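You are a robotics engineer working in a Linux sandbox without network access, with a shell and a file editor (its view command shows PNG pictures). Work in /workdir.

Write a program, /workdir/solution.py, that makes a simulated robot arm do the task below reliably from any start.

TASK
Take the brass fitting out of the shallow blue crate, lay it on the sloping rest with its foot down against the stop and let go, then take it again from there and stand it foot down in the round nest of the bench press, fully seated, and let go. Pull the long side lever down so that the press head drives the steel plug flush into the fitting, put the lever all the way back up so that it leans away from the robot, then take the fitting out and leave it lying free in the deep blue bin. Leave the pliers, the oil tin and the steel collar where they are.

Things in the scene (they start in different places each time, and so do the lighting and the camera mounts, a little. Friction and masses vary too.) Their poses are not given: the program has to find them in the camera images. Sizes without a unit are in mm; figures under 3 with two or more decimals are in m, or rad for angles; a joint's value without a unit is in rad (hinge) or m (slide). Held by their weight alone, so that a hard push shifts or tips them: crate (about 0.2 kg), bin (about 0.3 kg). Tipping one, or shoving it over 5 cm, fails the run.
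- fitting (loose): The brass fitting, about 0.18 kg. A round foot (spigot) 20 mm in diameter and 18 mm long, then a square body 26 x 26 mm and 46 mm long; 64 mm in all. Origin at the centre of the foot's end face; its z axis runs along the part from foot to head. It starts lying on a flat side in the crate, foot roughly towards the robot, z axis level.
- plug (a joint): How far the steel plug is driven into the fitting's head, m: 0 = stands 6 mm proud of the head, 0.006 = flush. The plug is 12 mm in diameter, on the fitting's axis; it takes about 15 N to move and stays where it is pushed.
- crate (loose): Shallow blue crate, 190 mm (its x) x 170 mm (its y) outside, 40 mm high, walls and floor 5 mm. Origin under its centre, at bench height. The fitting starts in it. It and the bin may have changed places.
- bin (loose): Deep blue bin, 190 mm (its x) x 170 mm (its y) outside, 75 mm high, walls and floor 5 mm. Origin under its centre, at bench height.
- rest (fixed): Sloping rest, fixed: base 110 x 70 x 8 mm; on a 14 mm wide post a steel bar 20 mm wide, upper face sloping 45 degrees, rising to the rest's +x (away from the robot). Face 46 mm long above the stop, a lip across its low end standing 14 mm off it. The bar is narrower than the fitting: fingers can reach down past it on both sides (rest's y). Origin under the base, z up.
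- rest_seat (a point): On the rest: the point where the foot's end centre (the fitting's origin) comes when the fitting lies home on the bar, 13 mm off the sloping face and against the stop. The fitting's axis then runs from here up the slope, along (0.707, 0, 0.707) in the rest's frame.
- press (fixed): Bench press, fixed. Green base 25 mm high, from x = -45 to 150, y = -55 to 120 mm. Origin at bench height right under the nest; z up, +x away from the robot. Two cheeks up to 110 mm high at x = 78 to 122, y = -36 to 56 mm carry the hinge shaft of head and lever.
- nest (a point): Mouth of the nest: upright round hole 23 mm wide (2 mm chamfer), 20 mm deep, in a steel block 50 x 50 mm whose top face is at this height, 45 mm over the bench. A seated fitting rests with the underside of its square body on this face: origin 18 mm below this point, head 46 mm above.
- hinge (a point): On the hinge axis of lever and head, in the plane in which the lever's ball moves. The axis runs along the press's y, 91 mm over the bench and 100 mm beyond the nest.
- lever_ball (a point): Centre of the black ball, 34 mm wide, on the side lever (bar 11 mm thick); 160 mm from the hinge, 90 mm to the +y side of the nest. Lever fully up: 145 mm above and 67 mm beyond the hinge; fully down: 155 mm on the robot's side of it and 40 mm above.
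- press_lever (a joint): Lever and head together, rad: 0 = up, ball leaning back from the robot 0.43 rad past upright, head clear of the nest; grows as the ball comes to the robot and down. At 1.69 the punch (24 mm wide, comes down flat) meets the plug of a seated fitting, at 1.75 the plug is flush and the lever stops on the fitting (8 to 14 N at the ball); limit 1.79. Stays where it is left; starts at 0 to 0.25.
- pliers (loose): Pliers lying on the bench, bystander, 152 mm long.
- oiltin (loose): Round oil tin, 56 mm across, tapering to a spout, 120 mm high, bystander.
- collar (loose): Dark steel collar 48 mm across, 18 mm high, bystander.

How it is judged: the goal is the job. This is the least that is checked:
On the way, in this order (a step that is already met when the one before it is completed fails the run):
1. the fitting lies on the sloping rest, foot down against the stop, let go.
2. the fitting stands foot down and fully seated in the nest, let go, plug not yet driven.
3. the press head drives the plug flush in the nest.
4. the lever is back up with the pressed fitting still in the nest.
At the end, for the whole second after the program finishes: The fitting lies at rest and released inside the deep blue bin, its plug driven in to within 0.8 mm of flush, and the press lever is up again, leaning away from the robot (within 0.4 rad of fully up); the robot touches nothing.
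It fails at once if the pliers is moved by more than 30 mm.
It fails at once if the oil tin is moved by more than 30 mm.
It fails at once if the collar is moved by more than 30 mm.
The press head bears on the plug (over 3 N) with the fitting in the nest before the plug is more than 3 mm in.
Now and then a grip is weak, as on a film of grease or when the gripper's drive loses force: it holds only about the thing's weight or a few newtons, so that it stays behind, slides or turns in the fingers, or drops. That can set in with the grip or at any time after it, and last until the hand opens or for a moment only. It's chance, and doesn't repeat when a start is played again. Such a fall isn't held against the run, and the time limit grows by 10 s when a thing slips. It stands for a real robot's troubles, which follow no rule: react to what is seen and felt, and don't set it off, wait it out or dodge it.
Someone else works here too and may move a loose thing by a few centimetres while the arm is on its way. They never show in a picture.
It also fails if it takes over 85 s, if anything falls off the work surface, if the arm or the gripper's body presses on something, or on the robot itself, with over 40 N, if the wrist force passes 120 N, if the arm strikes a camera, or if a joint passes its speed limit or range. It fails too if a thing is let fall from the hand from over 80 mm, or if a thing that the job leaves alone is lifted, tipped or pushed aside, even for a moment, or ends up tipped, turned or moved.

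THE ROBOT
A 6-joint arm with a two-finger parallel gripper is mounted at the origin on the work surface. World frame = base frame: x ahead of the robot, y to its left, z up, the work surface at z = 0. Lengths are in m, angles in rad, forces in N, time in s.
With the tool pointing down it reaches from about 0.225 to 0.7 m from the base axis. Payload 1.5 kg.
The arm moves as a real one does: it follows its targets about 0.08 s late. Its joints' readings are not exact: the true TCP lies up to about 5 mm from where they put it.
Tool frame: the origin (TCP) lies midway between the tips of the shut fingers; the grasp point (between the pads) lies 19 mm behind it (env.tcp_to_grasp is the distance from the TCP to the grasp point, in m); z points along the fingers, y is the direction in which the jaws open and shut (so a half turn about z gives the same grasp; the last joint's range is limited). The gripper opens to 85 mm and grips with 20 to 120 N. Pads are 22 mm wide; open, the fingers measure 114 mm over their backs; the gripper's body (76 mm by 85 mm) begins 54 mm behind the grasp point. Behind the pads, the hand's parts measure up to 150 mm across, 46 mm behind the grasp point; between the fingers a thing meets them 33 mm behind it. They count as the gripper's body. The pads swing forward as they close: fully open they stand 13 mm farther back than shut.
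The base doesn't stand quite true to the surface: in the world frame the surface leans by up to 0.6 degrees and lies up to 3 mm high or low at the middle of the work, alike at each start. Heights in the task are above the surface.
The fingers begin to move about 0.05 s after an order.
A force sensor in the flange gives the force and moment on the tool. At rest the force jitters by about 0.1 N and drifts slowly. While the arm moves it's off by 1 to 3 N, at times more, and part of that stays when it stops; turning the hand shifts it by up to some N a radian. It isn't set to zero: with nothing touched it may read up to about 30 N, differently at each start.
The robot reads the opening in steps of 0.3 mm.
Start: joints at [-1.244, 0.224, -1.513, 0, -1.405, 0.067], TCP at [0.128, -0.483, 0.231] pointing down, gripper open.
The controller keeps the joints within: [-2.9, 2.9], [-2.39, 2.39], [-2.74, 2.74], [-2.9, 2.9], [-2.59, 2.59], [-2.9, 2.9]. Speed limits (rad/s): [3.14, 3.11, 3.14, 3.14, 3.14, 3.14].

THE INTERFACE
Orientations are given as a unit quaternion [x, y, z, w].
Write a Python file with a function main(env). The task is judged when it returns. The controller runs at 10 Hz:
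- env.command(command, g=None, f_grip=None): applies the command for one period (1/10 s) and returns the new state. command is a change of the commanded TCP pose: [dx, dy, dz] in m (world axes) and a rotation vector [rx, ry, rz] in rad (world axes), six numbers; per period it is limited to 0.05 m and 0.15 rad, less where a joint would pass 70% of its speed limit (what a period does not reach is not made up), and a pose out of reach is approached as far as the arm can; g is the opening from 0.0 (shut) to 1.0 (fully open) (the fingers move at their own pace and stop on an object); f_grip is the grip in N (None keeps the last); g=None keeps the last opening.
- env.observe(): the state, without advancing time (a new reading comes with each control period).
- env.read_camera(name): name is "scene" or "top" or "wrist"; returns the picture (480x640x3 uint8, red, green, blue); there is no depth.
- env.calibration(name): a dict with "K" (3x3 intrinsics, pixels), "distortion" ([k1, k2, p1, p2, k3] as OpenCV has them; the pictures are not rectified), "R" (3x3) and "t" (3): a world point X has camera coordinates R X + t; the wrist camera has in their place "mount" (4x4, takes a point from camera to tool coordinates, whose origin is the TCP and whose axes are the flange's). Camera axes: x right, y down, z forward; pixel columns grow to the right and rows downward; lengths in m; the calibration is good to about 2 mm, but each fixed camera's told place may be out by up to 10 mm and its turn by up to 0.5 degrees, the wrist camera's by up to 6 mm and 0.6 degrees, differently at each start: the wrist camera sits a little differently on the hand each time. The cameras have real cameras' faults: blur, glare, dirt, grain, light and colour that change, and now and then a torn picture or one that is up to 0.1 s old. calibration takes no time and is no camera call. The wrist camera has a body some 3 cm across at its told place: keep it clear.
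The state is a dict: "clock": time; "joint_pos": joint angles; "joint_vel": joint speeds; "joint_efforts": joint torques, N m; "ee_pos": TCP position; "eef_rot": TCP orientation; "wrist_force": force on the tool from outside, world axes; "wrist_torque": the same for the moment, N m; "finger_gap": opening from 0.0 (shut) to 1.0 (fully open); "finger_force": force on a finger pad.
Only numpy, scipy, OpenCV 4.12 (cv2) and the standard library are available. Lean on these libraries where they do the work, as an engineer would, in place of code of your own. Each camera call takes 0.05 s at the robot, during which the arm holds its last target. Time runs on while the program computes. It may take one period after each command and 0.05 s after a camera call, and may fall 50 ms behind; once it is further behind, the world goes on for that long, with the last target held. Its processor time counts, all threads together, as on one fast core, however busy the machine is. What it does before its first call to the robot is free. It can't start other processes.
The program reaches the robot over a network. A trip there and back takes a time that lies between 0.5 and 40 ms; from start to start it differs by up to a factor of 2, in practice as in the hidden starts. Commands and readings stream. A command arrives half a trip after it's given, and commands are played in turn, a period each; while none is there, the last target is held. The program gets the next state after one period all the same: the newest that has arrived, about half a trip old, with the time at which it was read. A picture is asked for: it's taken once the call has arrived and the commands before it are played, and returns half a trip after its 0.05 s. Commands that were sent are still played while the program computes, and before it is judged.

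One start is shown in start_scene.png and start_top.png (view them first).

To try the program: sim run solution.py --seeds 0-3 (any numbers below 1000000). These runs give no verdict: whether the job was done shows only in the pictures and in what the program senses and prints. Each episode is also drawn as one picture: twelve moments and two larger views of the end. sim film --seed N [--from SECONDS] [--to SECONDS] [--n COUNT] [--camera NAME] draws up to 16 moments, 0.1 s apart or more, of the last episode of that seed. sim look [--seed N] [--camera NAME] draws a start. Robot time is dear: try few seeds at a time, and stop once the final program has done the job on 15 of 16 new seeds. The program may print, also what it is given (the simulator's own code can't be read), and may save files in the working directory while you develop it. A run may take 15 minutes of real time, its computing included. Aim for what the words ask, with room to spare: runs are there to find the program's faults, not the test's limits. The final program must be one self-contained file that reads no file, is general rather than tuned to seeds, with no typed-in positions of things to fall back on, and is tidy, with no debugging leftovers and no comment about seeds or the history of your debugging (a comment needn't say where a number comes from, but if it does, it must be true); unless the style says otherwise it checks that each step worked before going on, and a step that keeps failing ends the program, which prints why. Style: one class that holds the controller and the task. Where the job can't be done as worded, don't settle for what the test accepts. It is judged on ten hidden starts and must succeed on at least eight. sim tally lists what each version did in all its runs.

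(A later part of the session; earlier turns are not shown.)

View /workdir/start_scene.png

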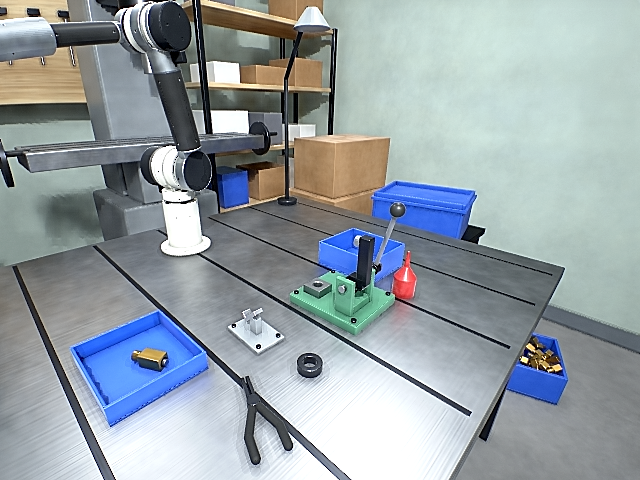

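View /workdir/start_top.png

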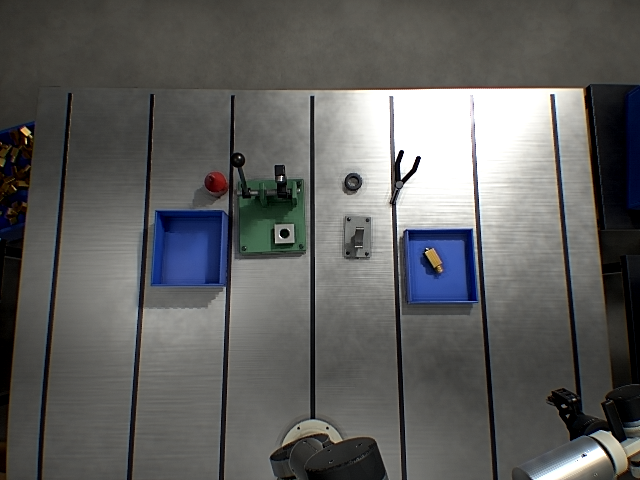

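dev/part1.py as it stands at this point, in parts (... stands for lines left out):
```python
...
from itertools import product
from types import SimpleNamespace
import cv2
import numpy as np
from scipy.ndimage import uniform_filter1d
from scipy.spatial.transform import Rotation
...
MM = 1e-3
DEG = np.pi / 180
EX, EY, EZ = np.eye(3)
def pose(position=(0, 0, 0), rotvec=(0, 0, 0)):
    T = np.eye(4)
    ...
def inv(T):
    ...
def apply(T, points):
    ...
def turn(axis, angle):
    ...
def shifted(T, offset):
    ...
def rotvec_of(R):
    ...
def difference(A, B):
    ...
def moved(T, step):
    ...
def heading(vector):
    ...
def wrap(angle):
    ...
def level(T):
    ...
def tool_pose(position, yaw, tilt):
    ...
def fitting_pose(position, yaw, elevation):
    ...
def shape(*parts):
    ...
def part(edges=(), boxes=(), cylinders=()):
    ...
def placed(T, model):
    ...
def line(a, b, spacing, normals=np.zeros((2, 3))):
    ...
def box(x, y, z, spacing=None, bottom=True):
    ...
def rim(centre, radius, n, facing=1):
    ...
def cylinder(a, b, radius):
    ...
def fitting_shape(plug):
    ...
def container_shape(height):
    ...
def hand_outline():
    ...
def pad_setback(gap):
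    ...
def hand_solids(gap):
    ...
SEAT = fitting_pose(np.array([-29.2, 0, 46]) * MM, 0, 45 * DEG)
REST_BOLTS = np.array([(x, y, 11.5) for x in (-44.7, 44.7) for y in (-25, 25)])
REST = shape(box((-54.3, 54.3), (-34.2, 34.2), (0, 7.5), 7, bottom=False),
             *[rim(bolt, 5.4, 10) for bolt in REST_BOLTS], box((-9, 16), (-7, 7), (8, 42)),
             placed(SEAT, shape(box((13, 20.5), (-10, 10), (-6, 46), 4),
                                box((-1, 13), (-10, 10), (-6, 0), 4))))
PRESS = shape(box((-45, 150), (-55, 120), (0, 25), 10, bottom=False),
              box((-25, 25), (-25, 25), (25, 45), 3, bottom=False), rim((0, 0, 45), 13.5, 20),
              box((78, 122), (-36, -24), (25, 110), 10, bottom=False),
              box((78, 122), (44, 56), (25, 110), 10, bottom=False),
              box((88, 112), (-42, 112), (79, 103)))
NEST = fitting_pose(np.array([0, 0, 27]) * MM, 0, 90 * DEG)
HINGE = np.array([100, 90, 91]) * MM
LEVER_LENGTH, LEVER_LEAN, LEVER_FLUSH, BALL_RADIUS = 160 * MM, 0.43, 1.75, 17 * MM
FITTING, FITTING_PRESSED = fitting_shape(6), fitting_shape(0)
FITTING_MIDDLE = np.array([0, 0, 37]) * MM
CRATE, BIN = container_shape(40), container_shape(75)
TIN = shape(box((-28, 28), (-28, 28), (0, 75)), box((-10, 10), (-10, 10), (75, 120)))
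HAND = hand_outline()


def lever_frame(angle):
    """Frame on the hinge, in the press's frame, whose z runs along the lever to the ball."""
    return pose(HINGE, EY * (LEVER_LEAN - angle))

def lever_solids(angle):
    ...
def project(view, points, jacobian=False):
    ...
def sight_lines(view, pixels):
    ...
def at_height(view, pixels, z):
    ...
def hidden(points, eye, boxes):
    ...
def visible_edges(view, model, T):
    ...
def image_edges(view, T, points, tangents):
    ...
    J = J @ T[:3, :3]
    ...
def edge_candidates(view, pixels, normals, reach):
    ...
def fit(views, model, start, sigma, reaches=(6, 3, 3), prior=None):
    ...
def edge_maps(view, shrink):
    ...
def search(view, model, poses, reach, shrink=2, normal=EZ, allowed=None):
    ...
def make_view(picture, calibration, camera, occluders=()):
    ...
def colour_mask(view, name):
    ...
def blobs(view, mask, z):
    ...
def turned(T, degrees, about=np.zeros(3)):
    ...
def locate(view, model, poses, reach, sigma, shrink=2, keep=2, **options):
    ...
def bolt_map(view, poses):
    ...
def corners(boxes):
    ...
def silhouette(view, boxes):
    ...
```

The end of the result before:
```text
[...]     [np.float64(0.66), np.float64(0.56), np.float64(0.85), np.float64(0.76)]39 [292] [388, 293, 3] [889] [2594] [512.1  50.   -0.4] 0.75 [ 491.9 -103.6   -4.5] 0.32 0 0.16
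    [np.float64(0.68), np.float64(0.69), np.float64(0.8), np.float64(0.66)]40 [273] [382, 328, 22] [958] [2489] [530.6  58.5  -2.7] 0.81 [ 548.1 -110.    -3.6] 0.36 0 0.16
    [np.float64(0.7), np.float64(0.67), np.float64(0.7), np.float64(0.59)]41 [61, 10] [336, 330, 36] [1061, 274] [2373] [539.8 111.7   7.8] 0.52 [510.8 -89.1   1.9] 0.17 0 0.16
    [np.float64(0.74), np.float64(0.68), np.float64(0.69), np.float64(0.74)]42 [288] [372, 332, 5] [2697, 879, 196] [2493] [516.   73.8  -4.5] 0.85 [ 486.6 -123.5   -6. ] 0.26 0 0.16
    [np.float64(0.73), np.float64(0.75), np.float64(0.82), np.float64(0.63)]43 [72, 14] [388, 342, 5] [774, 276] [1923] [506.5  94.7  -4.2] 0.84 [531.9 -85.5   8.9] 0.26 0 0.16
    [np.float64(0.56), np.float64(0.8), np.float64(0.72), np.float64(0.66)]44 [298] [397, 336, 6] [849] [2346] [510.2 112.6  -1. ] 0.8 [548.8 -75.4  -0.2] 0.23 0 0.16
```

```bash
cd /workdir; cat > dev/part2.py <<'E'


# ---------------------------------------------------------------- the arm and the hand

# Joint axes, and the link that follows each joint, fitted to the robot's own readings.
JOINT_AXES = np.array([EZ, EY, -EY, EZ, -EY, EZ])
LINKS = np.array([(0, 0, 261.6), (0, 0, 357.3), (0, 12.6, 0), (0, -45.9, 425.4), (0, 0, 308.4), (0, 0, 0)]) * MM
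JOINT_LIMITS = np.array([2.9, 2.39, 2.74, 2.9, 2.59, 2.9]) - 0.04
PERIOD = 0.1
JOINT_SPEED, TURN_SPEED, FREE_SPEED, CARRY_SPEED = 1.8, 1.2, 0.4, 0.3
FULL_GAP, WORK_GAP = 85, 52           # mm
GRIP_FORCE = 70
MAX_TRIES = 5


def forward(q):
    """Tool pose and Jacobian."""
    R, p, axes, origins = np.eye(3), np.zeros(3), [], []
    for angle, axis, link in zip(q, JOINT_AXES, LINKS):
        axes.append(R @ axis)
        origins.append(p)
        R = R @ cv2.Rodrigues(axis * angle)[0]
        p = p + R @ link
    T = pose(p)
    T[:3, :3] = R * [-1, -1, 1]
    return T, np.vstack([np.cross(axes, p - np.array(origins)).T, np.transpose(axes)])


def inverse(T, q):
    """Joints near q for the pose; None if it is out of reach or near the straight wrist."""
    for _ in range(25):
        now, J = forward(q)
        error = difference(now, T)
        if np.abs(error).max() < 1e-3:
            return q if (np.abs(q) < JOINT_LIMITS).all() and q[4] < -0.2 and q[2] < -0.3 else None
        step = J.T @ np.linalg.solve(J @ J.T + 1e-4 * np.eye(6), error)
        q = q + step * min(1, 0.4 / np.abs(step).max())
    return None


def coordinates(T):
    """Position, yaw, tilt and roll of a tool pose. Straight lines in these keep the last joint
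    away from its dead zone, where the camera faces the robot's base."""
    yaw, pitch, roll = Rotation.from_matrix(T[:3, :3] * [1, -1, -1]).as_euler("ZYX")
    radial = heading(T[:3, 3])
    return np.r_[T[:3, 3], radial + wrap(yaw - radial), -pitch, roll]


def from_coordinates(c):
    return tool_pose(c[:3], c[3], c[4]) @ turn(EX, c[5])


def joints_for(T):
    c = coordinates(T)
    radial = heading(c)
    return inverse(T, np.array([radial, 0.3, -1.7, 0, -1.1, radial - c[3]]))


def lattice(x, y, z):
    """Points about 14 mm apart on the surface of a box."""
    axes = [np.linspace(lo, hi, int(np.ceil((hi - lo) / 14)) + 1) for lo, hi in (x, y, z)]
    points = np.array(list(product(*axes)))
    return points[((points == points.min(0)) | (points == points.max(0))).any(1)] * MM


def hand_points(gap, camera):
    """Points on the hand and on the wrist camera, in the tool frame, for collision tests."""
    tip, y = -pad_setback(gap), gap / 2
    side = np.vstack([lattice((-11, 11), (y, y + 8), (tip - 38, tip)),
                      lattice((-8, 8), (y + 15, y + 15), (tip - 38, tip - 9)),
                      lattice((-18, 18), (y + 22, y + 22), (-52, -52)),
                      lattice((-14, 14), (63 + gap / 7, 63 + gap / 7), (-90, -64))])
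    return np.vstack([side, side * [1, -1, 1], lattice((-38, 38), (-43, 43), (-130, -73)),
                      lattice((-18, 18), (-18, 18), (-18, 18)) + camera])


def clearance(points, boxes):
    """Least distance from the points to the boxes; negative inside one."""
    least = np.inf
    for frame, half in boxes:
        beyond = np.abs((points - frame[:3, 3]) @ frame[:3, :3]) - half
        worst = np.maximum(np.maximum(beyond[:, 0], beyond[:, 1]), beyond[:, 2])
        least = min(least, worst.min())
    return least


def grasp_on(lean, along, depth):
    """Tool pose in the fitting's frame. With the hand upright the fitting's axis rises by `lean`
    degrees; the TCP lies `depth` mm past the point `along` mm up that axis."""
    upright = fitting_pose((0, 0, 0), 0, lean * DEG)
    return inv(upright) @ tool_pose((along * upright[:3, 2] - depth * EZ) * MM, 0, 0)


def backed(T, distance):
    """The tool pose drawn back along the fingers."""
    return T @ pose(-EZ * distance)


class PressJob:
    """The controller and the task. Each step does its part, checks it and returns the next step."""

    def __init__(self, env):
        self.env = env
        self.calibration = {name: env.calibration(name) for name in ("top", "wrist")}
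        self.mount = np.array(self.calibration["wrist"]["mount"])
        self.state = env.observe()
        self.target = self.tool            # the pose last commanded
        self.gap = FULL_GAP                # the opening last commanded
        self.force_zero = np.zeros(3)
        self.press = self.rest = self.crate = self.bin = self.tin = None
        self.fitting = None                # where the fitting was last seen or let go
        self.held = None                   # its pose in the tool frame while it is held
        self.lever = 0.125
        self.hinge_error = np.zeros(3)     # of the press's pose, as seen at the raised ball
        self.rested = self.pressed = False

    def run(self):
        tries, step = {}, self.survey
        try:
            while step is not None:
                name = step.__name__
                tries[name] = tries.get(name, 0) + 1
                if tries[name] > MAX_TRIES:
                    raise RuntimeError(f"step '{name}' keeps failing")
                self.say(name)
                step = step()
            self.say("done: the pressed fitting lies in the bin")
        except RuntimeError as reason:
            self.say(f"giving up: {reason}")

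    def say(self, text):
        print(f"{self.state['clock']:5.1f} s  {text}")

    def retry(self, reason, step):
        self.say(f"  {reason}")
        return step

    # ------------------------------------------------------------ sensing

    @property
    def tool(self):
        return pose(self.state["ee_pos"], Rotation.from_quat(self.state["eef_rot"]).as_rotvec())

    @property
    def force(self):
        return self.state["wrist_force"] - self.force_zero

    @property
    def opening(self):
        return self.state["finger_gap"] * FULL_GAP

    @property
    def model(self):
        return FITTING_PRESSED if self.pressed else FITTING

    def look_from_top(self):
        calibration = self.calibration["top"]
        to_camera = pose(calibration["t"], rotvec_of(np.array(calibration["R"])))
        picture = np.median([self.env.read_camera("top") for _ in range(3)], axis=0)
        return make_view(picture, calibration, inv(to_camera))

    def look(self):
        """A wrist picture, taken once the arm is still."""
        for _ in range(8):
            if np.abs(self.state["joint_vel"]).max() < 0.025:
                break
            self.send()
        picture = self.env.read_camera("wrist")
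        self.state = self.env.observe()
        return make_view(picture, self.calibration["wrist"], self.tool @ self.mount,
                         placed(self.tool, hand_solids(self.opening)).boxes)

    def spot(self, view, model, T, reach, yaws, height=3, behind=()):
        """Find a thing that stands on the bench near pose T. Returns its pose and the score."""
        occluders = view.occluders
        view.occluders = occluders + list(behind)
        found = locate(view, model, turned(level(T), yaws), reach, (8, 8, height, 0.3, 0.3, 4), keep=3)
        view.occluders = occluders
        return found

    def calibrate_mount(self, pictures):
        """Correct the wrist camera's mount from how it sees the open fingers."""
        told, sigma = np.array(self.calibration["wrist"]["mount"]), (5, 5, 5, 0.4, 0.4, 0.4)
        views = [SimpleNamespace(**{**vars(view), "camera": told, "occluders": []}) for view in pictures]
        depths = [pose(told[:3, 2] * d * MM) for d in (-6, -3, 0, 3, 6)]
        starts = [search(view, HAND, depths, 30, normal=told[:3, 2])[0][1] for view in views]
        T, score = max((fit(views, HAND, start, sigma, prior=np.eye(4)) for start in starts), key=lambda r: r[1])
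        if score > 0.4:
            for view in pictures:
                view.camera = view.camera @ inv(self.mount) @ inv(T) @ told
            self.mount = inv(T) @ told
        return score > 0.4

    def brass(self, view):
        return colour_mask(view, "brass") * (1 - silhouette(view, view.occluders))

    def best_fitting(self, view, mask, starts, sigma):
        """Fit the fitting from each start; rate the results by edges and by the brass they cover."""
        best = (starts[0], 0.0)
        for start in starts:
            T, score = fit([view], self.model, start, sigma, (5, 3, 3))
            inside = silhouette(view, placed(T, FITTING_SOLID).boxes)
            covered = cv2.countNonZero(cv2.dilate(inside, np.ones((5, 5))) * mask)
            score *= covered / (cv2.countNonZero(mask) + 1) * min(1, 4 * covered / (cv2.countNonZero(inside) + 1))
            if score > best[1]:
                best = (T, score)
        return best

    def brass_near(self, view, point, radius=0.06):
        centre, mask = project(view, point)[0], self.brass(view)
        size = view.K[0, 0] * radius / np.linalg.norm(point - view.camera[:3, 3])
        return mask * cv2.circle(np.zeros_like(mask), np.rint(centre).astype(int), int(size), 1, -1)

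    def fitting_at(self, view, poses, sigma=(3, 3, 3, 1, 1, 2)):
        """Check that the fitting is at one of the poses. Returns the pose as seen, or None."""
        mask = self.brass_near(view, apply(poses[0], FITTING_MIDDLE))
        starts = [T for _, T in search(view, self.model, poses, 20)[:3]] + poses[:1]
        T, score = self.best_fitting(view, mask, starts, sigma)
        error = np.linalg.norm(apply(T, FITTING_MIDDLE) - apply(poses[0], FITTING_MIDDLE))
        return T if score > 0.35 and error < 8 * MM else None

    def support(self, point):
        """Height of what lies under a point."""
        height = self.press[2, 3]
        for frame, half in self.supports():
            if (np.abs(apply(inv(frame), point))[:2] < half[:2]).all():
                height = max(height, frame[2, 3] + half[2])
        return height

    def supports(self):
        return (placed(self.press, PRESS).boxes[:2] + placed(self.rest, REST).boxes[:1]
                + placed(self.crate, CRATE).boxes[-1:] + placed(self.bin, BIN).boxes[-1:])

    def loose_fitting(self, view):
        """Find the fitting anywhere in a wrist picture, in any attitude. Returns pose and score."""
        best = (None, 0.0)
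        brass = self.brass(view)
        for blob in blobs(view, cv2.morphologyEx(brass, cv2.MORPH_CLOSE, np.ones((9, 9))), 0.03)[:2]:
            if blob.area < 60:
                continue
            pixel, mask = project(view, blob.centre), self.brass_near(view, blob.centre)
            floor = self.support(at_height(view, pixel, self.support(blob.centre) + 0.02)[0])
            for elevations, step, sigma in (((0,), 10, (2, 6, 6, 5, 1, 1)),
                                            ((-90, -45, -22, 22, 45, 68, 90), 20, (6, 6, 6, 10, 10, 10))):
                poses = []
                for elevation, yaw in product(elevations, range(0, 360, step)):
                    T = fitting_pose((0, 0, 0), yaw * DEG, elevation * DEG) @ pose(-FITTING_MIDDLE)
                    lowest = np.vstack(corners(placed(T, FITTING_SOLID).boxes))[:, 2].min()
                    poses.append(shifted(T, at_height(view, pixel, floor - lowest)[0]))
                starts = [T for _, T in search(view, self.model, poses, 36)[:4 + len(elevations)]]
                T, score = self.best_fitting(view, mask, starts, sigma)
                if score > best[1] + (0.05 if len(elevations) > 1 else 0):
                    best = (T, score)
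                if best[1] > 0.62:
                    return best
        return best

    def check_grip(self, view):
        """Measure the fitting's pose between the pads. False if it is not seen there."""
        tool = self.tool
        expected = tool @ self.held
        mask = self.brass_near(view, apply(tool, -EZ * self.env.tcp_to_grasp))
        starts = [expected] + [T for _, T in search(view, self.model, [expected], (4, 16), normal=tool[:3, 2])]
        T, score = self.best_fitting(view, mask, starts, (3, 0.4, 2, 0.3, 0.6, 0.3))
        if score < 0.6:
            poses = [tool @ inv(grasp_on(lean, 42, depth)) for lean in range(-60, 150, 10) for depth in (0, 10, 20)]
            starts = [T for _, T in search(view, self.model, poses, (4, 60), normal=tool[:3, 2])[:8]]
            other, rating = self.best_fitting(view, mask, starts, (6, 0.4, 6, 0.3, 8, 0.3))
            if rating > score + 0.08:
                T, score = other, rating
        if score > 0.25:
            self.held = inv(tool) @ T
            self.held[1, 3] = 0
        return score > 0.25

    def see_ball(self, view, angles):
        """Find the lever's ball and from it the lever's angle. Returns the ball's centre or None."""
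        centres = [apply(self.press @ lever_frame(a), EZ * LEVER_LENGTH) + self.hinge_error for a in angles]
        sight = view.camera[:3, 3] - np.mean(centres, axis=0)
        distance = np.linalg.norm(sight)
        facing = rotvec_of(Rotation.align_vectors(sight, EZ)[0].as_matrix())
        outline = rim((0, 0, 0), BALL_RADIUS / MM / np.sqrt(1 - (BALL_RADIUS / distance) ** 2), 48)
        T, score = locate(view, outline, [pose(c, facing) for c in centres], 16, (5, 5, 3, 0.1, 0.1, 0.1),
                          normal=sight / distance)
        if score < 0.4:
            return None
        x, _, z = apply(inv(self.press), T[:3, 3]) - HINGE
        self.lever = LEVER_LEAN - np.arctan2(x, z)
        return T[:3, 3]

    # ------------------------------------------------------------ moving

    def send(self, T=None):
        """One period, towards the pose T or holding the last one."""
        step = np.zeros(6) if T is None else difference(self.target, T)
        step /= max(1, np.linalg.norm(step[:3]) / 0.049, np.linalg.norm(step[3:]) / 0.148)
        self.target = moved(self.target, step)
        self.state = self.env.command(step, self.gap / FULL_GAP, GRIP_FORCE)

    def obstacles(self):
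        things = [(self.press, PRESS), (self.press, lever_solids(self.lever)), (self.rest, REST),
                  (self.crate, CRATE), (self.bin, BIN), (self.tin, TIN), (self.press, BENCH)]
        return [b for T, model in things if T is not None for b in placed(T, model).boxes]

    def room(self, poses, gap, boxes):
        """Least clearance of the hand, and of what it holds, at any of the poses."""
        points = hand_points(gap, self.mount[:3, 3])
        if self.held is not None:
            points = np.vstack([points, apply(self.held, lattice((-13, 13), (-13, 13), (0, 70)))])
        return clearance(np.vstack([apply(T, points) for T in poses]), boxes)

    def trajectory(self, waypoints, speed):
        """Smooth poses, one a period, through the waypoints; None if the arm cannot follow."""
        knots = [coordinates(T) for T in [self.target, *waypoints]]
        path, times, q = [knots[0]], [0.0], self.state["joint_pos"]
        for a, b in zip(knots, knots[1:]):
            duration = max(np.linalg.norm((b - a)[:3]) / speed, np.linalg.norm((b - a)[3:]) / TURN_SPEED, 1e-3)
            n = int(np.ceil(duration / 0.15))
            for c in np.linspace(a, b, n + 1)[1:]:
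                q, before = inverse(from_coordinates(c), q), q
                if q is None:
                    return None
                path.append(c)
                times.append(times[-1] + max(duration / n, np.abs(q - before).max() / JOINT_SPEED))
        fine = np.arange(-0.2, times[-1] + 0.3, PERIOD / 5)
        samples = np.array([np.interp(fine, times, column) for column in np.transpose(path)]).T
        samples = uniform_filter1d(uniform_filter1d(samples, 15, 0, mode="nearest"), 7, 0, mode="nearest")
        return [from_coordinates(c) for c in samples[7::5]][:-1] + [waypoints[-1]]

    def follow(self, poses):
        """Play the poses; stop early, with False, if a carried fitting leaves the fingers."""
        if poses is None:
            raise RuntimeError("the arm cannot reach where it has to go")
        for T in poses:
            self.send(T)
            if self.held is not None and self.opening < 8:
                return False
        return True

    def move(self, *waypoints, speed=0.2):
        return self.follow(self.trajectory(waypoints, speed))

    def travel(self, goal, leave=None):
        """Go to the goal by the shortest route that clears everything, first through `leave`."""
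        start = self.target if leave is None else leave
        first = [] if leave is None else [leave]
        boxes, gap = self.obstacles(), max(self.gap, self.opening)
        needed = min(15 * MM, self.room([start, goal], gap, boxes) - 2 * MM)
        routes = [[]]
        for up, back in product((0, 0.03, 0.07, 0.12, 0.2), (0, 0.05, 0.1, 0.16)):
            a, b = (shifted(T, EZ * up - EX * back) for T in (start, goal))
            routes += [[from_coordinates((coordinates(a) + coordinates(b)) / 2)], [a], [b], [a, b]]
        routes = [np.array([coordinates(T) for T in (start, *route, goal)]) for route in routes]
        routes.sort(key=lambda knots: np.linalg.norm(np.diff(knots[:, :3], axis=0), axis=1).sum())
        speed = FREE_SPEED if self.held is None else CARRY_SPEED
        for knots in routes:
            rough = [from_coordinates(a + (b - a) * u) for a, b in zip(knots, knots[1:]) for u in (0.3, 0.65, 1)]
            if self.room(rough, gap, boxes) < needed:
                continue
            poses = self.trajectory(first + [from_coordinates(c) for c in knots[1:]], speed)
            if poses is not None and self.room(poses[min(4 * len(first), len(poses) - 1):], gap, boxes) >= needed - 3 * MM:
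                return self.follow(poses)
        raise RuntimeError("no clear route for the arm")

    def zero_force(self):
        self.force_zero = np.array(self.state["wrist_force"])

    def reach(self, goal, speed=0.15, limit=12):
        """Go straight to the goal and take out the arm's lag. False if something is in the way."""
        self.zero_force()
        poses = self.trajectory([goal], speed)
        if poses is None:
            return False
        for T in poses + [None] * 6:
            if T is None:
                error = difference(self.tool, goal)[:3]
                if np.linalg.norm(error) < 0.8 * MM:
                    break
                still = np.abs(self.state["joint_vel"]).max() < 0.04
                T = shifted(self.target, error * 0.5 * still)
            self.send(T)
            if np.linalg.norm(self.force) > limit:
                self.send(self.tool)
                return False
        return True

    def feel(self, direction, distance, speed, limit, keep=True):
        """Creep along a direction until the force against it reaches the limit, giving way to
        sideways forces. Returns whether it did so within the distance."""
        start = self.tool[:3, 3]
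        aim = start.copy()
        for _ in range(int(2 * distance / (speed * PERIOD)) + 10):
            against = -self.force @ direction
            if against > limit:
                return True
            if (self.tool[:3, 3] - start) @ direction > distance:
                break
            side = self.force + against * direction
            give = side * max(0, 1 - 2.5 / (np.linalg.norm(side) + 1e-9)) * 0.08 * MM
            aim += give
            lag = aim - self.tool[:3, 3]
            lag -= (lag @ direction) * direction
            ahead = speed * PERIOD * (0.4 if against > limit / 2 else 1)
            self.send(shifted(self.target, direction * ahead + give + 0.25 * lag * (not give.any())))
        return False

    def set_gap(self, gap):
        """Move the fingers and wait until they are there or have stopped."""
        self.gap = gap
        for i in range(15):
            before = self.opening
            self.send()
            if abs(self.opening - gap) < 3 or (i > 1 and abs(self.opening - before) < 0.4):
                break

    def let_go(self, gap=WORK_GAP):
        if self.held is not None:
            self.fitting = self.tool @ self.held
        self.held = None
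        self.set_gap(gap)

    # ------------------------------------------------------------ grasping

    def plan_grasp(self, options):
        """Choose among (lean, along, depth) options, the earlier the better, and the fitting's
        four faces. Returns the tool pose, the opening and the fitting's pose in the tool frame."""
        boxes, ranked = self.obstacles(), []
        for (rank, option), quarter, gap in product(enumerate(options), range(4), (WORK_GAP, 38)):
            face = self.fitting @ turn(EZ, quarter * np.pi / 2)
            T = face @ grasp_on(*option)
            if T[2, 2] > -np.cos(40 * DEG):
                continue
            c = coordinates(T)
            twist = c[3] - heading(c)
            excess = twist - np.clip(twist, -2.75, 2.75)
            T = moved(T, np.r_[0, 0, 0, -EZ * excess])
            cost = rank + 2 * (gap < WORK_GAP) + 2 * abs(twist) + 10 * abs(excess) + 10 * abs(c[5])
            ranked.append((cost, T, gap, inv(grasp_on(*option))))
        best = (np.inf, None)
        for cost, T, gap, held in sorted(ranked, key=lambda r: r[0]):
            if cost >= best[0]:
                break
            room = self.room([T, backed(T, 0.025), backed(T, 0.05)], gap, boxes)
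            cost += 5 * max(0, 2.5 - room / MM)
            if room > -2 * MM and cost < best[0] and all(joints_for(P) is not None for P in (T, backed(T, 0.05))):
                best = (cost, (T, gap, held))
        if best[1] is None:
            raise RuntimeError("the fitting lies where the hand cannot get at it")
        return best[1]

    def close_on(self, grasp, held):
        """Reach from above the fitting to the grasp and grip. False if that did not work."""
        above = self.target
        if self.reach(grasp):
            self.set_gap(0)
            if 23 < self.opening < 30:
                self.held = held
                return True
            self.set_gap(WORK_GAP)
        self.move(above)
        return False

    def still_held(self):
        """Look at the grip. Returns the view if the fitting is in the hand, or else None."""
        for _ in range(2):
            if self.opening < 8:
                break
            view = self.look()
            if self.check_grip(view):
                return view
        if self.opening > 8:
            raise RuntimeError("something is in the fingers that does not look like the fitting")
        self.fitting, self.held = self.tool @ self.held, None
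        return None

    def carry_over(self, T, offset, lift):
        """Lift the fitting and carry it to near the pose T. Returns a view from there, or None if
        the fitting is lost."""
        self.travel(shifted(T @ inv(self.held), offset), shifted(self.target, lift))
        return self.still_held()

    # ------------------------------------------------------------ the steps

    def survey(self):
        """Find everything from above, then the rest and the press more exactly from the wrist."""
        first, top = self.look(), self.look_from_top()
        green, blue = blobs(top, colour_mask(top, "green"), 0.025), blobs(top, colour_mask(top, "blue"), 0.05)[:2]
        if not green or len(blue) < 2:
            return self.retry("the press or a box is not to be seen", self.survey)
        flat, middle = (10, 10, 1, 0.1, 0.1, 4), np.array([52.5, 32.5, 25]) * MM
        self.press, _ = locate(top, PRESS, turned(pose(green[0].centre - middle), range(-24, 25, 4), middle),
                               32, flat, shrink=1)
        brass = colour_mask(top, "brass")
        insides = [brass * silhouette(top, placed(pose(b.centre), box((-65, 65), (-65, 65), (-30, -29))).boxes)
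                   for b in blue]
        crate = int(np.argmax([inside.sum() for inside in insides]))
        self.crate, self.bin = (
            locate(top, model, turned(pose(b.centre * [1, 1, 0]), range(-32, 33, 4)), 20, flat, shrink=1)[0]
            for b, model in ((blue[crate], CRATE), (blue[1 - crate], BIN)))
        seen = blobs(top, insides[crate], 0.025)
        if not seen:
            return self.retry("no fitting in either box", self.survey)
        lying = fitting_pose(seen[0].centre - [FITTING_MIDDLE[2], 0, 0.007], 0, 0)
        self.fitting = search(top, FITTING, turned(lying, range(-60, 61, 6), FITTING_MIDDLE), 5, 1)[0][1]
        red = blobs(top, colour_mask(top, "red"), 0.04)
        self.tin = pose(red[0].centre * [1, 1, 0]) if red else None

        free = 1 - cv2.dilate(silhouette(top, self.obstacles()[:-1]), np.ones((25, 25)))
        poses = turned(pose(self.press[:3, 3] * EX), range(-24, 25, 4))
        likely = bolt_map(top, poses) * free
        for _ in range(3):
            self.rest = search(top, REST, poses, (170, 80), 1, allowed=likely)[0][1]
            between = 0.6 * self.rest[:3, 3] + 0.4 * self.press[:3, 3]
            self.travel(tool_pose(between * [1, 1, 0] + [-0.03, 0, 0.18], 0, 15 * DEG))
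            view = self.look()
            if not self.calibrate_mount([first, view]):
                return self.retry("the wrist camera does not see the fingers", self.survey)
            press, press_score = self.spot(view, PRESS, self.press, 50, range(-8, 9, 2))
            error = press[:3, 3] - self.press[:3, 3]
            rest, rest_score = self.spot(view, REST, shifted(self.rest, error), 30, range(-9, 10, 3), height=1.5)
            if min(press_score, rest_score) > 0.4:
                self.press, self.rest = press, rest
                self.crate, self.bin, self.fitting = (shifted(T, error) for T in (self.crate, self.bin, self.fitting))
                self.tin = None if self.tin is None else shifted(self.tin, error)
                return self.pick_up
            cv2.circle(likely, np.rint(project(top, self.rest[:3, 3])[0]).astype(int), 12, 0, -1)
        raise RuntimeError("the wrist camera finds no rest or no press")

    def pick_up(self):
        """Take the loose fitting from the crate, or from wherever it has fallen."""
        options = [(lean, along, depth) for along, depth in ((42, 6), (50, 6), (34, 6), (52, 0))
                   for lean in (14, 22, 8, 32, 45, 63, 0, -20, 90, -63, -90)]
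        for _ in range(4):
            grasp, self.gap, _ = self.plan_grasp(options)
            above = backed(grasp, 0.055)
            self.travel(above)
            view = self.look()
            T, score = self.loose_fitting(view)
            if score < 0.35:
                return self.retry("the fitting is not where it was", self.find_fitting)
            self.fitting = T
            self.see_boxes(view)
            grasp, self.gap, held = self.plan_grasp(options)
            change = difference(above, backed(grasp, 0.055))
            if np.linalg.norm(change[:3]) < 15 * MM and np.linalg.norm(change[3:]) < 15 * DEG:
                break
        if np.linalg.norm(change[:2]) > 4 * MM or np.linalg.norm(change[3:]) > 5 * DEG:
            self.move(backed(grasp, 0.035))
        if not self.close_on(grasp, held):
            return self.retry("missed the fitting", self.pick_up)
        return self.put_in_bin if self.pressed else self.lay_on_rest

    def see_boxes(self, view):
        """Bring the pose of a box that the fitting lies in up to date."""
        for name, model in (("crate", CRATE), ("bin", BIN)):
            T = getattr(self, name)
            if np.linalg.norm(apply(self.fitting, FITTING_MIDDLE) - T[:3, 3]) < 0.13:
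                T, score = self.spot(view, model, T, 100, range(-12, 13, 4), height=1)
                if score > 0.45:
                    setattr(self, name, T)

    def over_rest(self):
        """The fitting's pose at the seat, as near as the hand's tilt allows; None if too far off."""
        T = self.rest @ SEAT
        tilt = np.arctan2((T @ inv(self.held))[:3, 2] @ self.rest[:3, 0], -(T @ inv(self.held))[2, 2])
        excess = tilt - np.clip(tilt, -30 * DEG, 36 * DEG)
        return T @ turn(EY, excess) if -20 * DEG < excess < 12 * DEG else None

    def lay_on_rest(self):
        if self.over_rest() is None:
            return self.retry("it is held at the wrong angle for the rest", self.put_down)
        view = self.carry_over(self.over_rest(), self.rest[:3, :3] @ [-0.035, 0, 0.035], EZ * 0.05)
        if view is None:
            return self.retry("lost the fitting", self.find_fitting)
        rest, score = self.spot(view, REST, self.rest, 12, (0,), 1.5, placed(self.tool @ self.held, FITTING_SOLID).boxes)
        if score > 0.4:
            self.rest = rest
        T = self.over_rest()
        if T is None:
            return self.retry("it has turned in the fingers", self.put_down)
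        seat = self.rest @ SEAT
        into_bar, down_bar = seat[:3, 0], -seat[:3, 2]
        sag = max(apply(inv(seat) @ T, [(0.013, 0, 0.018), (0.013, 0, 0.046)])[:, 0]) - 0.013
        goal = shifted(T @ inv(self.held), -into_bar * (sag + 4 * MM) - down_bar * 6 * MM)
        if self.reach(goal):
            self.zero_force()
            self.feel(into_bar, 9 * MM, 0.015, 3)
            self.send(shifted(self.target, -into_bar * 1.2 * MM))
            self.feel(down_bar, 11 * MM, 0.02, 4)
        self.let_go()
        self.move(shifted(self.target, EZ * 0.035))
        for _ in range(2):
            T = self.fitting_at(self.look(), [seat])
            if T is not None:
                self.fitting, self.rested = T, True
                return self.take_from_rest
        return self.retry("the fitting does not lie home on the rest", self.find_fitting)

    def take_from_rest(self):
        grasp = grasp_on(63, 49, 17)
        self.gap = WORK_GAP
        self.travel(backed(self.fitting @ grasp, 0.045))
        T = self.fitting_at(self.look(), [self.fitting], (3, 3, 1.5, 1, 0.5, 2))
        if T is None:
            return self.retry("the fitting is not on the rest", self.find_fitting)
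        seat = self.rest @ SEAT
        aligned = shifted(seat, apply(T, EZ * 0.064) - apply(seat, EZ * 0.064))
        if not self.close_on(aligned @ grasp, inv(grasp)):
            return self.retry("missed the fitting", self.take_from_rest)
        return self.stand_in_nest

    def over_nest(self):
        """The fitting's seated pose, turned so that the hand has room; None if there is none."""
        held, self.held = self.held, None
        poses = [T for T in turned(self.press @ NEST, (0, -90))
                 if self.room([T @ inv(held)], WORK_GAP, self.obstacles()) > 2 * MM
                 and joints_for(T @ inv(held)) is not None]
        self.held = held
        return poses[0] if poses else None

    def stand_in_nest(self):
        for lift in (EZ * 0.03, EZ * 0):
            T = self.over_nest()
            if T is None:
                return self.retry("it is held at the wrong angle for the nest", self.lay_on_rest)
            view = self.carry_over(T, T[:3, :3] @ [-0.04, 0, 0.045], lift)
            if view is None:
                return self.retry("lost the fitting", self.find_fitting)
            press, score = self.spot(view, PRESS, self.press, 14, (0,), 3, placed(self.tool @ self.held, FITTING_SOLID).boxes)
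            if score > 0.4:
                self.press = press
            T = self.over_nest()
            if T is not None and np.linalg.norm(difference(self.tool, T @ inv(self.held))[3:]) < 20 * DEG:
                break
        else:
            return self.retry("it has turned in the fingers", self.lay_on_rest)
        seated, up = T @ inv(self.held), T[:3, 2]
        for dx, dy in ((0, 0), (3.5, 0), (-3.5, 0), (7, 0), (-7, 0), (0, 3), (0, -3)):
            self.reach(shifted(seated, T[:3, :3] @ [dx * MM, dy * MM, 0.024]))
            self.zero_force()
            self.feel(-up, 0.030, 0.03, 8)
            if (self.tool[:3, 3] - seated[:3, 3]) @ up < 9 * MM:
                break
            self.move(shifted(self.target, up * 8 * MM))
        else:
            self.move(shifted(self.target, up * 0.02))
            return self.retry("the foot does not go into the nest", self.lay_on_rest)
        self.let_go()
        self.move(backed(self.target, 0.035))
        for _ in range(2):
            if self.fitting_at(self.look(), turned(T, (0, -10, 10))) is not None:
                self.fitting = T
                return self.pull_lever
        return self.retry("the fitting does not stand in the nest", self.find_fitting)

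    def at_ball(self, centre):
        """Tool pose with the ball between the pads, which then act as its pivot."""
        return backed(tool_pose(centre, heading(self.press[:3, 0]), 20 * DEG), -0.016)

    def ball_at(self, angle):
        fade = np.clip(1 - angle / LEVER_FLUSH, 0, 1)
        return apply(self.press @ lever_frame(angle), EZ * LEVER_LENGTH) + fade * self.hinge_error

    def grip_ball(self):
        self.gap = 62
        for _ in range(2):
            self.travel(backed(self.at_ball(self.ball_at(self.lever)), 0.065))
            expected = self.lever
            centre = self.see_ball(self.look(), expected + np.arange(-0.24, 0.25, 0.04))
            if centre is not None and abs(self.lever - expected) < 0.15:
                break
        if centre is None:
            return False
        if self.lever < 0.5:
            self.hinge_error = centre - apply(self.press @ lever_frame(self.lever), EZ * LEVER_LENGTH)
        if abs(self.lever - expected) > 0.04:
            self.move(backed(self.at_ball(centre), 0.045))
        if self.reach(self.at_ball(centre)):
            self.set_gap(0)
            if 30 < self.opening < 37:
                return True
        self.release_ball()
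        return False

    def release_ball(self):
        self.set_gap(62)
        self.move(backed(self.target, 0.045))

    def swing(self, stop, limit):
        """Swing the gripped ball on its arc, slowly near the angle `stop`, until the force against
        it reaches the limit there. False if it does not, or if the ball leaves the fingers."""
        sense = np.sign(stop - self.lever)
        angle, rate = self.lever, 0.0
        offset = self.target[:3, 3] - self.at_ball(self.ball_at(angle))[:3, 3]
        while sense * (angle - stop) < 0.12 and self.opening > 25:
            left = sense * (stop - angle)
            rate = min(rate + 0.03, 0.11, max(0.014, 0.4 * (left - 0.05)))
            angle += sense * rate
            forwards = -sense * (self.press @ lever_frame(angle))[:3, 0]
            against = -self.force @ forwards
            if against > (limit if left < 0.1 else 35):
                return left < 0.1
            side = self.force + against * forwards
            offset += side * max(0, 1 - 4 / (np.linalg.norm(side) + 1e-9)) * 0.06 * MM
            self.send(shifted(self.at_ball(self.ball_at(angle)), offset))
            self.lever = np.clip(angle, 0, LEVER_FLUSH)
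        return False

    def pull_lever(self):
        if self.opening > 40 and not self.grip_ball():
            return self.retry("missed the ball", self.pull_lever)
        if self.swing(LEVER_FLUSH, 24):
            centre = self.see_ball(self.look(), LEVER_FLUSH + np.array([-0.1, -0.05, 0]))
            if centre is None or self.lever > LEVER_FLUSH - 0.04:
                self.pressed, self.lever = True, LEVER_FLUSH
                return self.raise_lever
        self.release_ball()
        self.find_lever()
        return self.retry("the lever did not come down on the fitting", self.pull_lever)

    def raise_lever(self):
        if self.opening > 40 and not self.grip_ball():
            return self.retry("missed the ball", self.raise_lever)
        self.swing(0, 8)
        self.release_ball()
        if self.see_ball(self.look(), np.arange(0, 0.2, 0.04)) is None:
            self.find_lever()
        if self.lever > 0.08:
            return self.retry("the lever is not all the way up", self.raise_lever)
        return self.take_from_nest

    def find_lever(self):
        """Look for the ball from where the hand is, then from above the whole of its arc."""
        for _ in range(2):
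            view = self.look()
            for middle in sorted(np.arange(0.15, 1.8, 0.3), key=lambda a: abs(a - self.lever)):
                if self.see_ball(view, middle + np.arange(-0.15, 0.16, 0.05)) is not None:
                    return
            self.move(backed(self.target, 0.05), backed(self.at_ball(self.ball_at(0.8)), 0.14), speed=FREE_SPEED)
        raise RuntimeError("the lever's ball is not to be seen")

    def take_from_nest(self):
        options = [(lean, 50, 17) for lean in (60, 66, 75)]
        grasp, self.gap, _ = self.plan_grasp(options)
        self.travel(backed(grasp, 0.045))
        T = self.fitting_at(self.look(), turned(self.fitting, (0, -10, 10, -20, 20, -30, 30, 45)), (3, 3, 1, 1, 1, 6))
        if T is None:
            return self.retry("the fitting is not in the nest", self.find_fitting)
        self.fitting = T
        grasp, self.gap, held = self.plan_grasp(options)
        if not self.close_on(grasp, held):
            return self.retry("missed the fitting", self.take_from_nest)
        self.move(shifted(self.target, self.press[:3, 2] * 0.026), speed=0.1)
        return self.put_in_bin

    def set_down(self, T):
        """Lower the fitting, as near to level as the hand allows, to the floor at T and let go."""
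        lean = np.arctan2(-self.held[2, 2], self.held[0, 2])
        goal = level(T) @ tool_pose((0, 0, 0), 0, np.clip(-lean, -25 * DEG, 25 * DEG))
        lowest = np.vstack(corners(placed(goal @ self.held, FITTING_SOLID).boxes) + [goal[:3, 3] - EZ * 0.005])[:, 2].min()
        goal = shifted(goal, EZ * (T[2, 3] - lowest))
        self.travel(shifted(goal, EZ * 0.075))
        self.look()
        if self.reach(shifted(goal, EZ * 6 * MM)):
            self.zero_force()
            self.feel(-EZ, 0.012, 0.025, 3)
        self.let_go(44)
        self.send()
        self.move(shifted(self.target, EZ * 0.09), speed=FREE_SPEED)

    def put_down(self):
        """Lay the fitting on the free bench in front of the rest, to take it again properly."""
        self.move(shifted(self.target, EZ * 0.03))
        self.set_down(self.rest @ pose(-EX * 0.13))
        return self.find_fitting

    def put_in_bin(self):
        self.travel(level(self.bin) @ tool_pose((-0.03, 0, 0.18), 0, 0), shifted(self.target, EZ * 0.03))
        view = self.still_held()
        if view is None:
            return self.retry("lost the fitting", self.find_fitting)
        T, score = self.spot(view, BIN, self.bin, 110, range(-15, 16, 3), 2, placed(self.tool @ self.held, FITTING_SOLID).boxes)
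        if score < 0.4:
            return self.retry("the bin is not to be seen", self.put_in_bin)
        self.bin = T
        self.set_down(self.bin @ pose(EZ * 0.005))
        return self.find_fitting

    def find_fitting(self):
        """Find the fitting wherever it is and go on from there."""
        self.gap = FULL_GAP
        T, score = self.loose_fitting(self.look())
        if score < 0.6:
            T, score = self.search_bench()
        self.fitting = T
        seat, nest = self.rest @ SEAT, self.press @ NEST
        head = apply(T, EZ * 0.064)
        if np.linalg.norm(head - apply(nest, EZ * 0.064)) < 9 * MM and T[2, 2] > 0.9 and self.rested:
            self.fitting = nest @ turn(EZ, heading(inv(nest)[:3, :3] @ T[:3, 0]))
            return self.take_from_nest if self.pressed else self.pull_lever
        if np.linalg.norm(head - apply(seat, EZ * 0.064)) < 6 * MM and T[:3, 2] @ seat[:3, 2] > 0.97 and not self.pressed:
            self.fitting, self.rested = seat, True
            return self.take_from_rest
        x, y, z = apply(inv(self.bin), apply(T, FITTING_MIDDLE))
        if self.pressed and abs(x) < 0.09 and abs(y) < 0.08 and z < 0.035:
            return None
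        return self.pick_up

    def search_bench(self):
        """Look down on where the fitting was lost; failing that, ask the top camera."""
        places, best = [apply(self.fitting, FITTING_MIDDLE)], (None, 0.0)
        for attempt in range(5):
            if not places:
                self.travel(tool_pose((0.2, -0.35, 0.25), -60 * DEG, 0))
                top = self.look_from_top()
                places = [b.centre for b in blobs(top, colour_mask(top, "brass"), 0.03) if 100 < b.area < 2500][:3]
                if not places:
                    break
            place = places.pop(0)
            self.travel(tool_pose([place[0] - 0.03, place[1], 0.17], 0, 15 * DEG))
            T, score = self.loose_fitting(self.look())
            if score > best[1]:
                best = (T, score)
            if best[1] > 0.4:
                return best
        raise RuntimeError("the fitting is nowhere to be seen")


def main(env):
    PressJob(env).run()
E
python3 - <<'E'
s=open('/workdir/dev/part1.py').read()
s=s.replace("FITTING_MIDDLE = np","FITTING_SOLID = shape(box((-13, 13), (-13, 13), (18, 64)), box((-9, 9), (-9, 9), (0, 18)))\nFITTING_MIDDLE = np")
s=s.replace("HAND = hand_outline()","BENCH = box((-1000, 1000), (-1000, 1000), (-200, 0))\nHAND = hand_outline()")
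open('/workdir/solution.py','w').write(s+open('/workdir/dev/part2.py').read())
E
cat > dev/rec.py <<'E'

import pickle,time,traceback,os
class Rec:
    def __init__(s,env): s.env=env;s.log=[];s.shots=[];s.tcp_to_grasp=env.tcp_to_grasp;s.job=None
    def calibration(s,n): return s.env.calibration(n)
    def observe(s): return s.env.observe()
    def command(s,c,g=None,f=None):
        g=HOOK(s,g)
        st=s.env.command(c,g,f);s.log.append((st,s.job.target.copy(),s.job.force_zero.copy(),g));return st
    def read_camera(s,n):
        im=s.env.read_camera(n);j=s.job
        s.shots.append(dict(cam=n,im=im,st=s.env.observe(),step=s.step,job={k:v for k,v in vars(j).items() if k not in('env','say')},fits=[]));return im
def HOOK(s,g): return g
_fit=fit;REC=None
def fit(views,model,*a,**k):
    r=_fit(views,model,*a,**k)
    nm=[n for n in('FITTING','FITTING_PRESSED','REST','PRESS','BIN','CRATE','HAND') if globals()[n] is model]
    REC.shots[-1]['fits'].append((nm[0] if nm else 'BALL',r[0],r[1]));return r
def main(env):
    global REC
    r=REC=Rec(env);r.step='';j=r.job=PressJob(r);say=j.say
    def s2(t):
        if not t.startswith(' '): r.step=t
        say(t)
    j.say=s2
    try: j.run()
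    except Exception: print(traceback.format_exc())
    key=int(abs(env.calibration('top')['t'][0])*1e6)
    n=len([f for f in os.listdir('data') if f.startswith('r')]);print('log',n,key)
    pickle.dump((r.log,r.shots,j.calibration),open(f'data/r{n}_{key}.pkl','wb'))
E
cat > dev/go.sh <<'E'
cd /workdir; cat solution.py dev/rec.py $2 > dev/build.py; sim run dev/build.py --seeds $1
E
bash dev/go.sh 1
```

```text
seed 1: ran (38.95 s, 0.78 s of it while the program computed)
  peaks (forces smoothed over 0.04 s; joint_speed as a share of its limit): {'wrist_N': 59.01, 'joint_speed': 0.53}
  printed:
      0.0 s  survey
      2.6 s  pick_up
      6.1 s  lay_on_rest
     11.6 s  take_from_rest
     14.0 s  stand_in_nest
     18.4 s  pull_lever
     24.6 s  raise_lever
     28.6 s  take_from_nest
     32.4 s  put_in_bin
     37.4 s  find_fitting
     37.6 s  done: the pressed fitting lies in the bin
    log 0 24184
seed 1 drawn, picture: /workdir/pics/film_3_1.png
1 run
```

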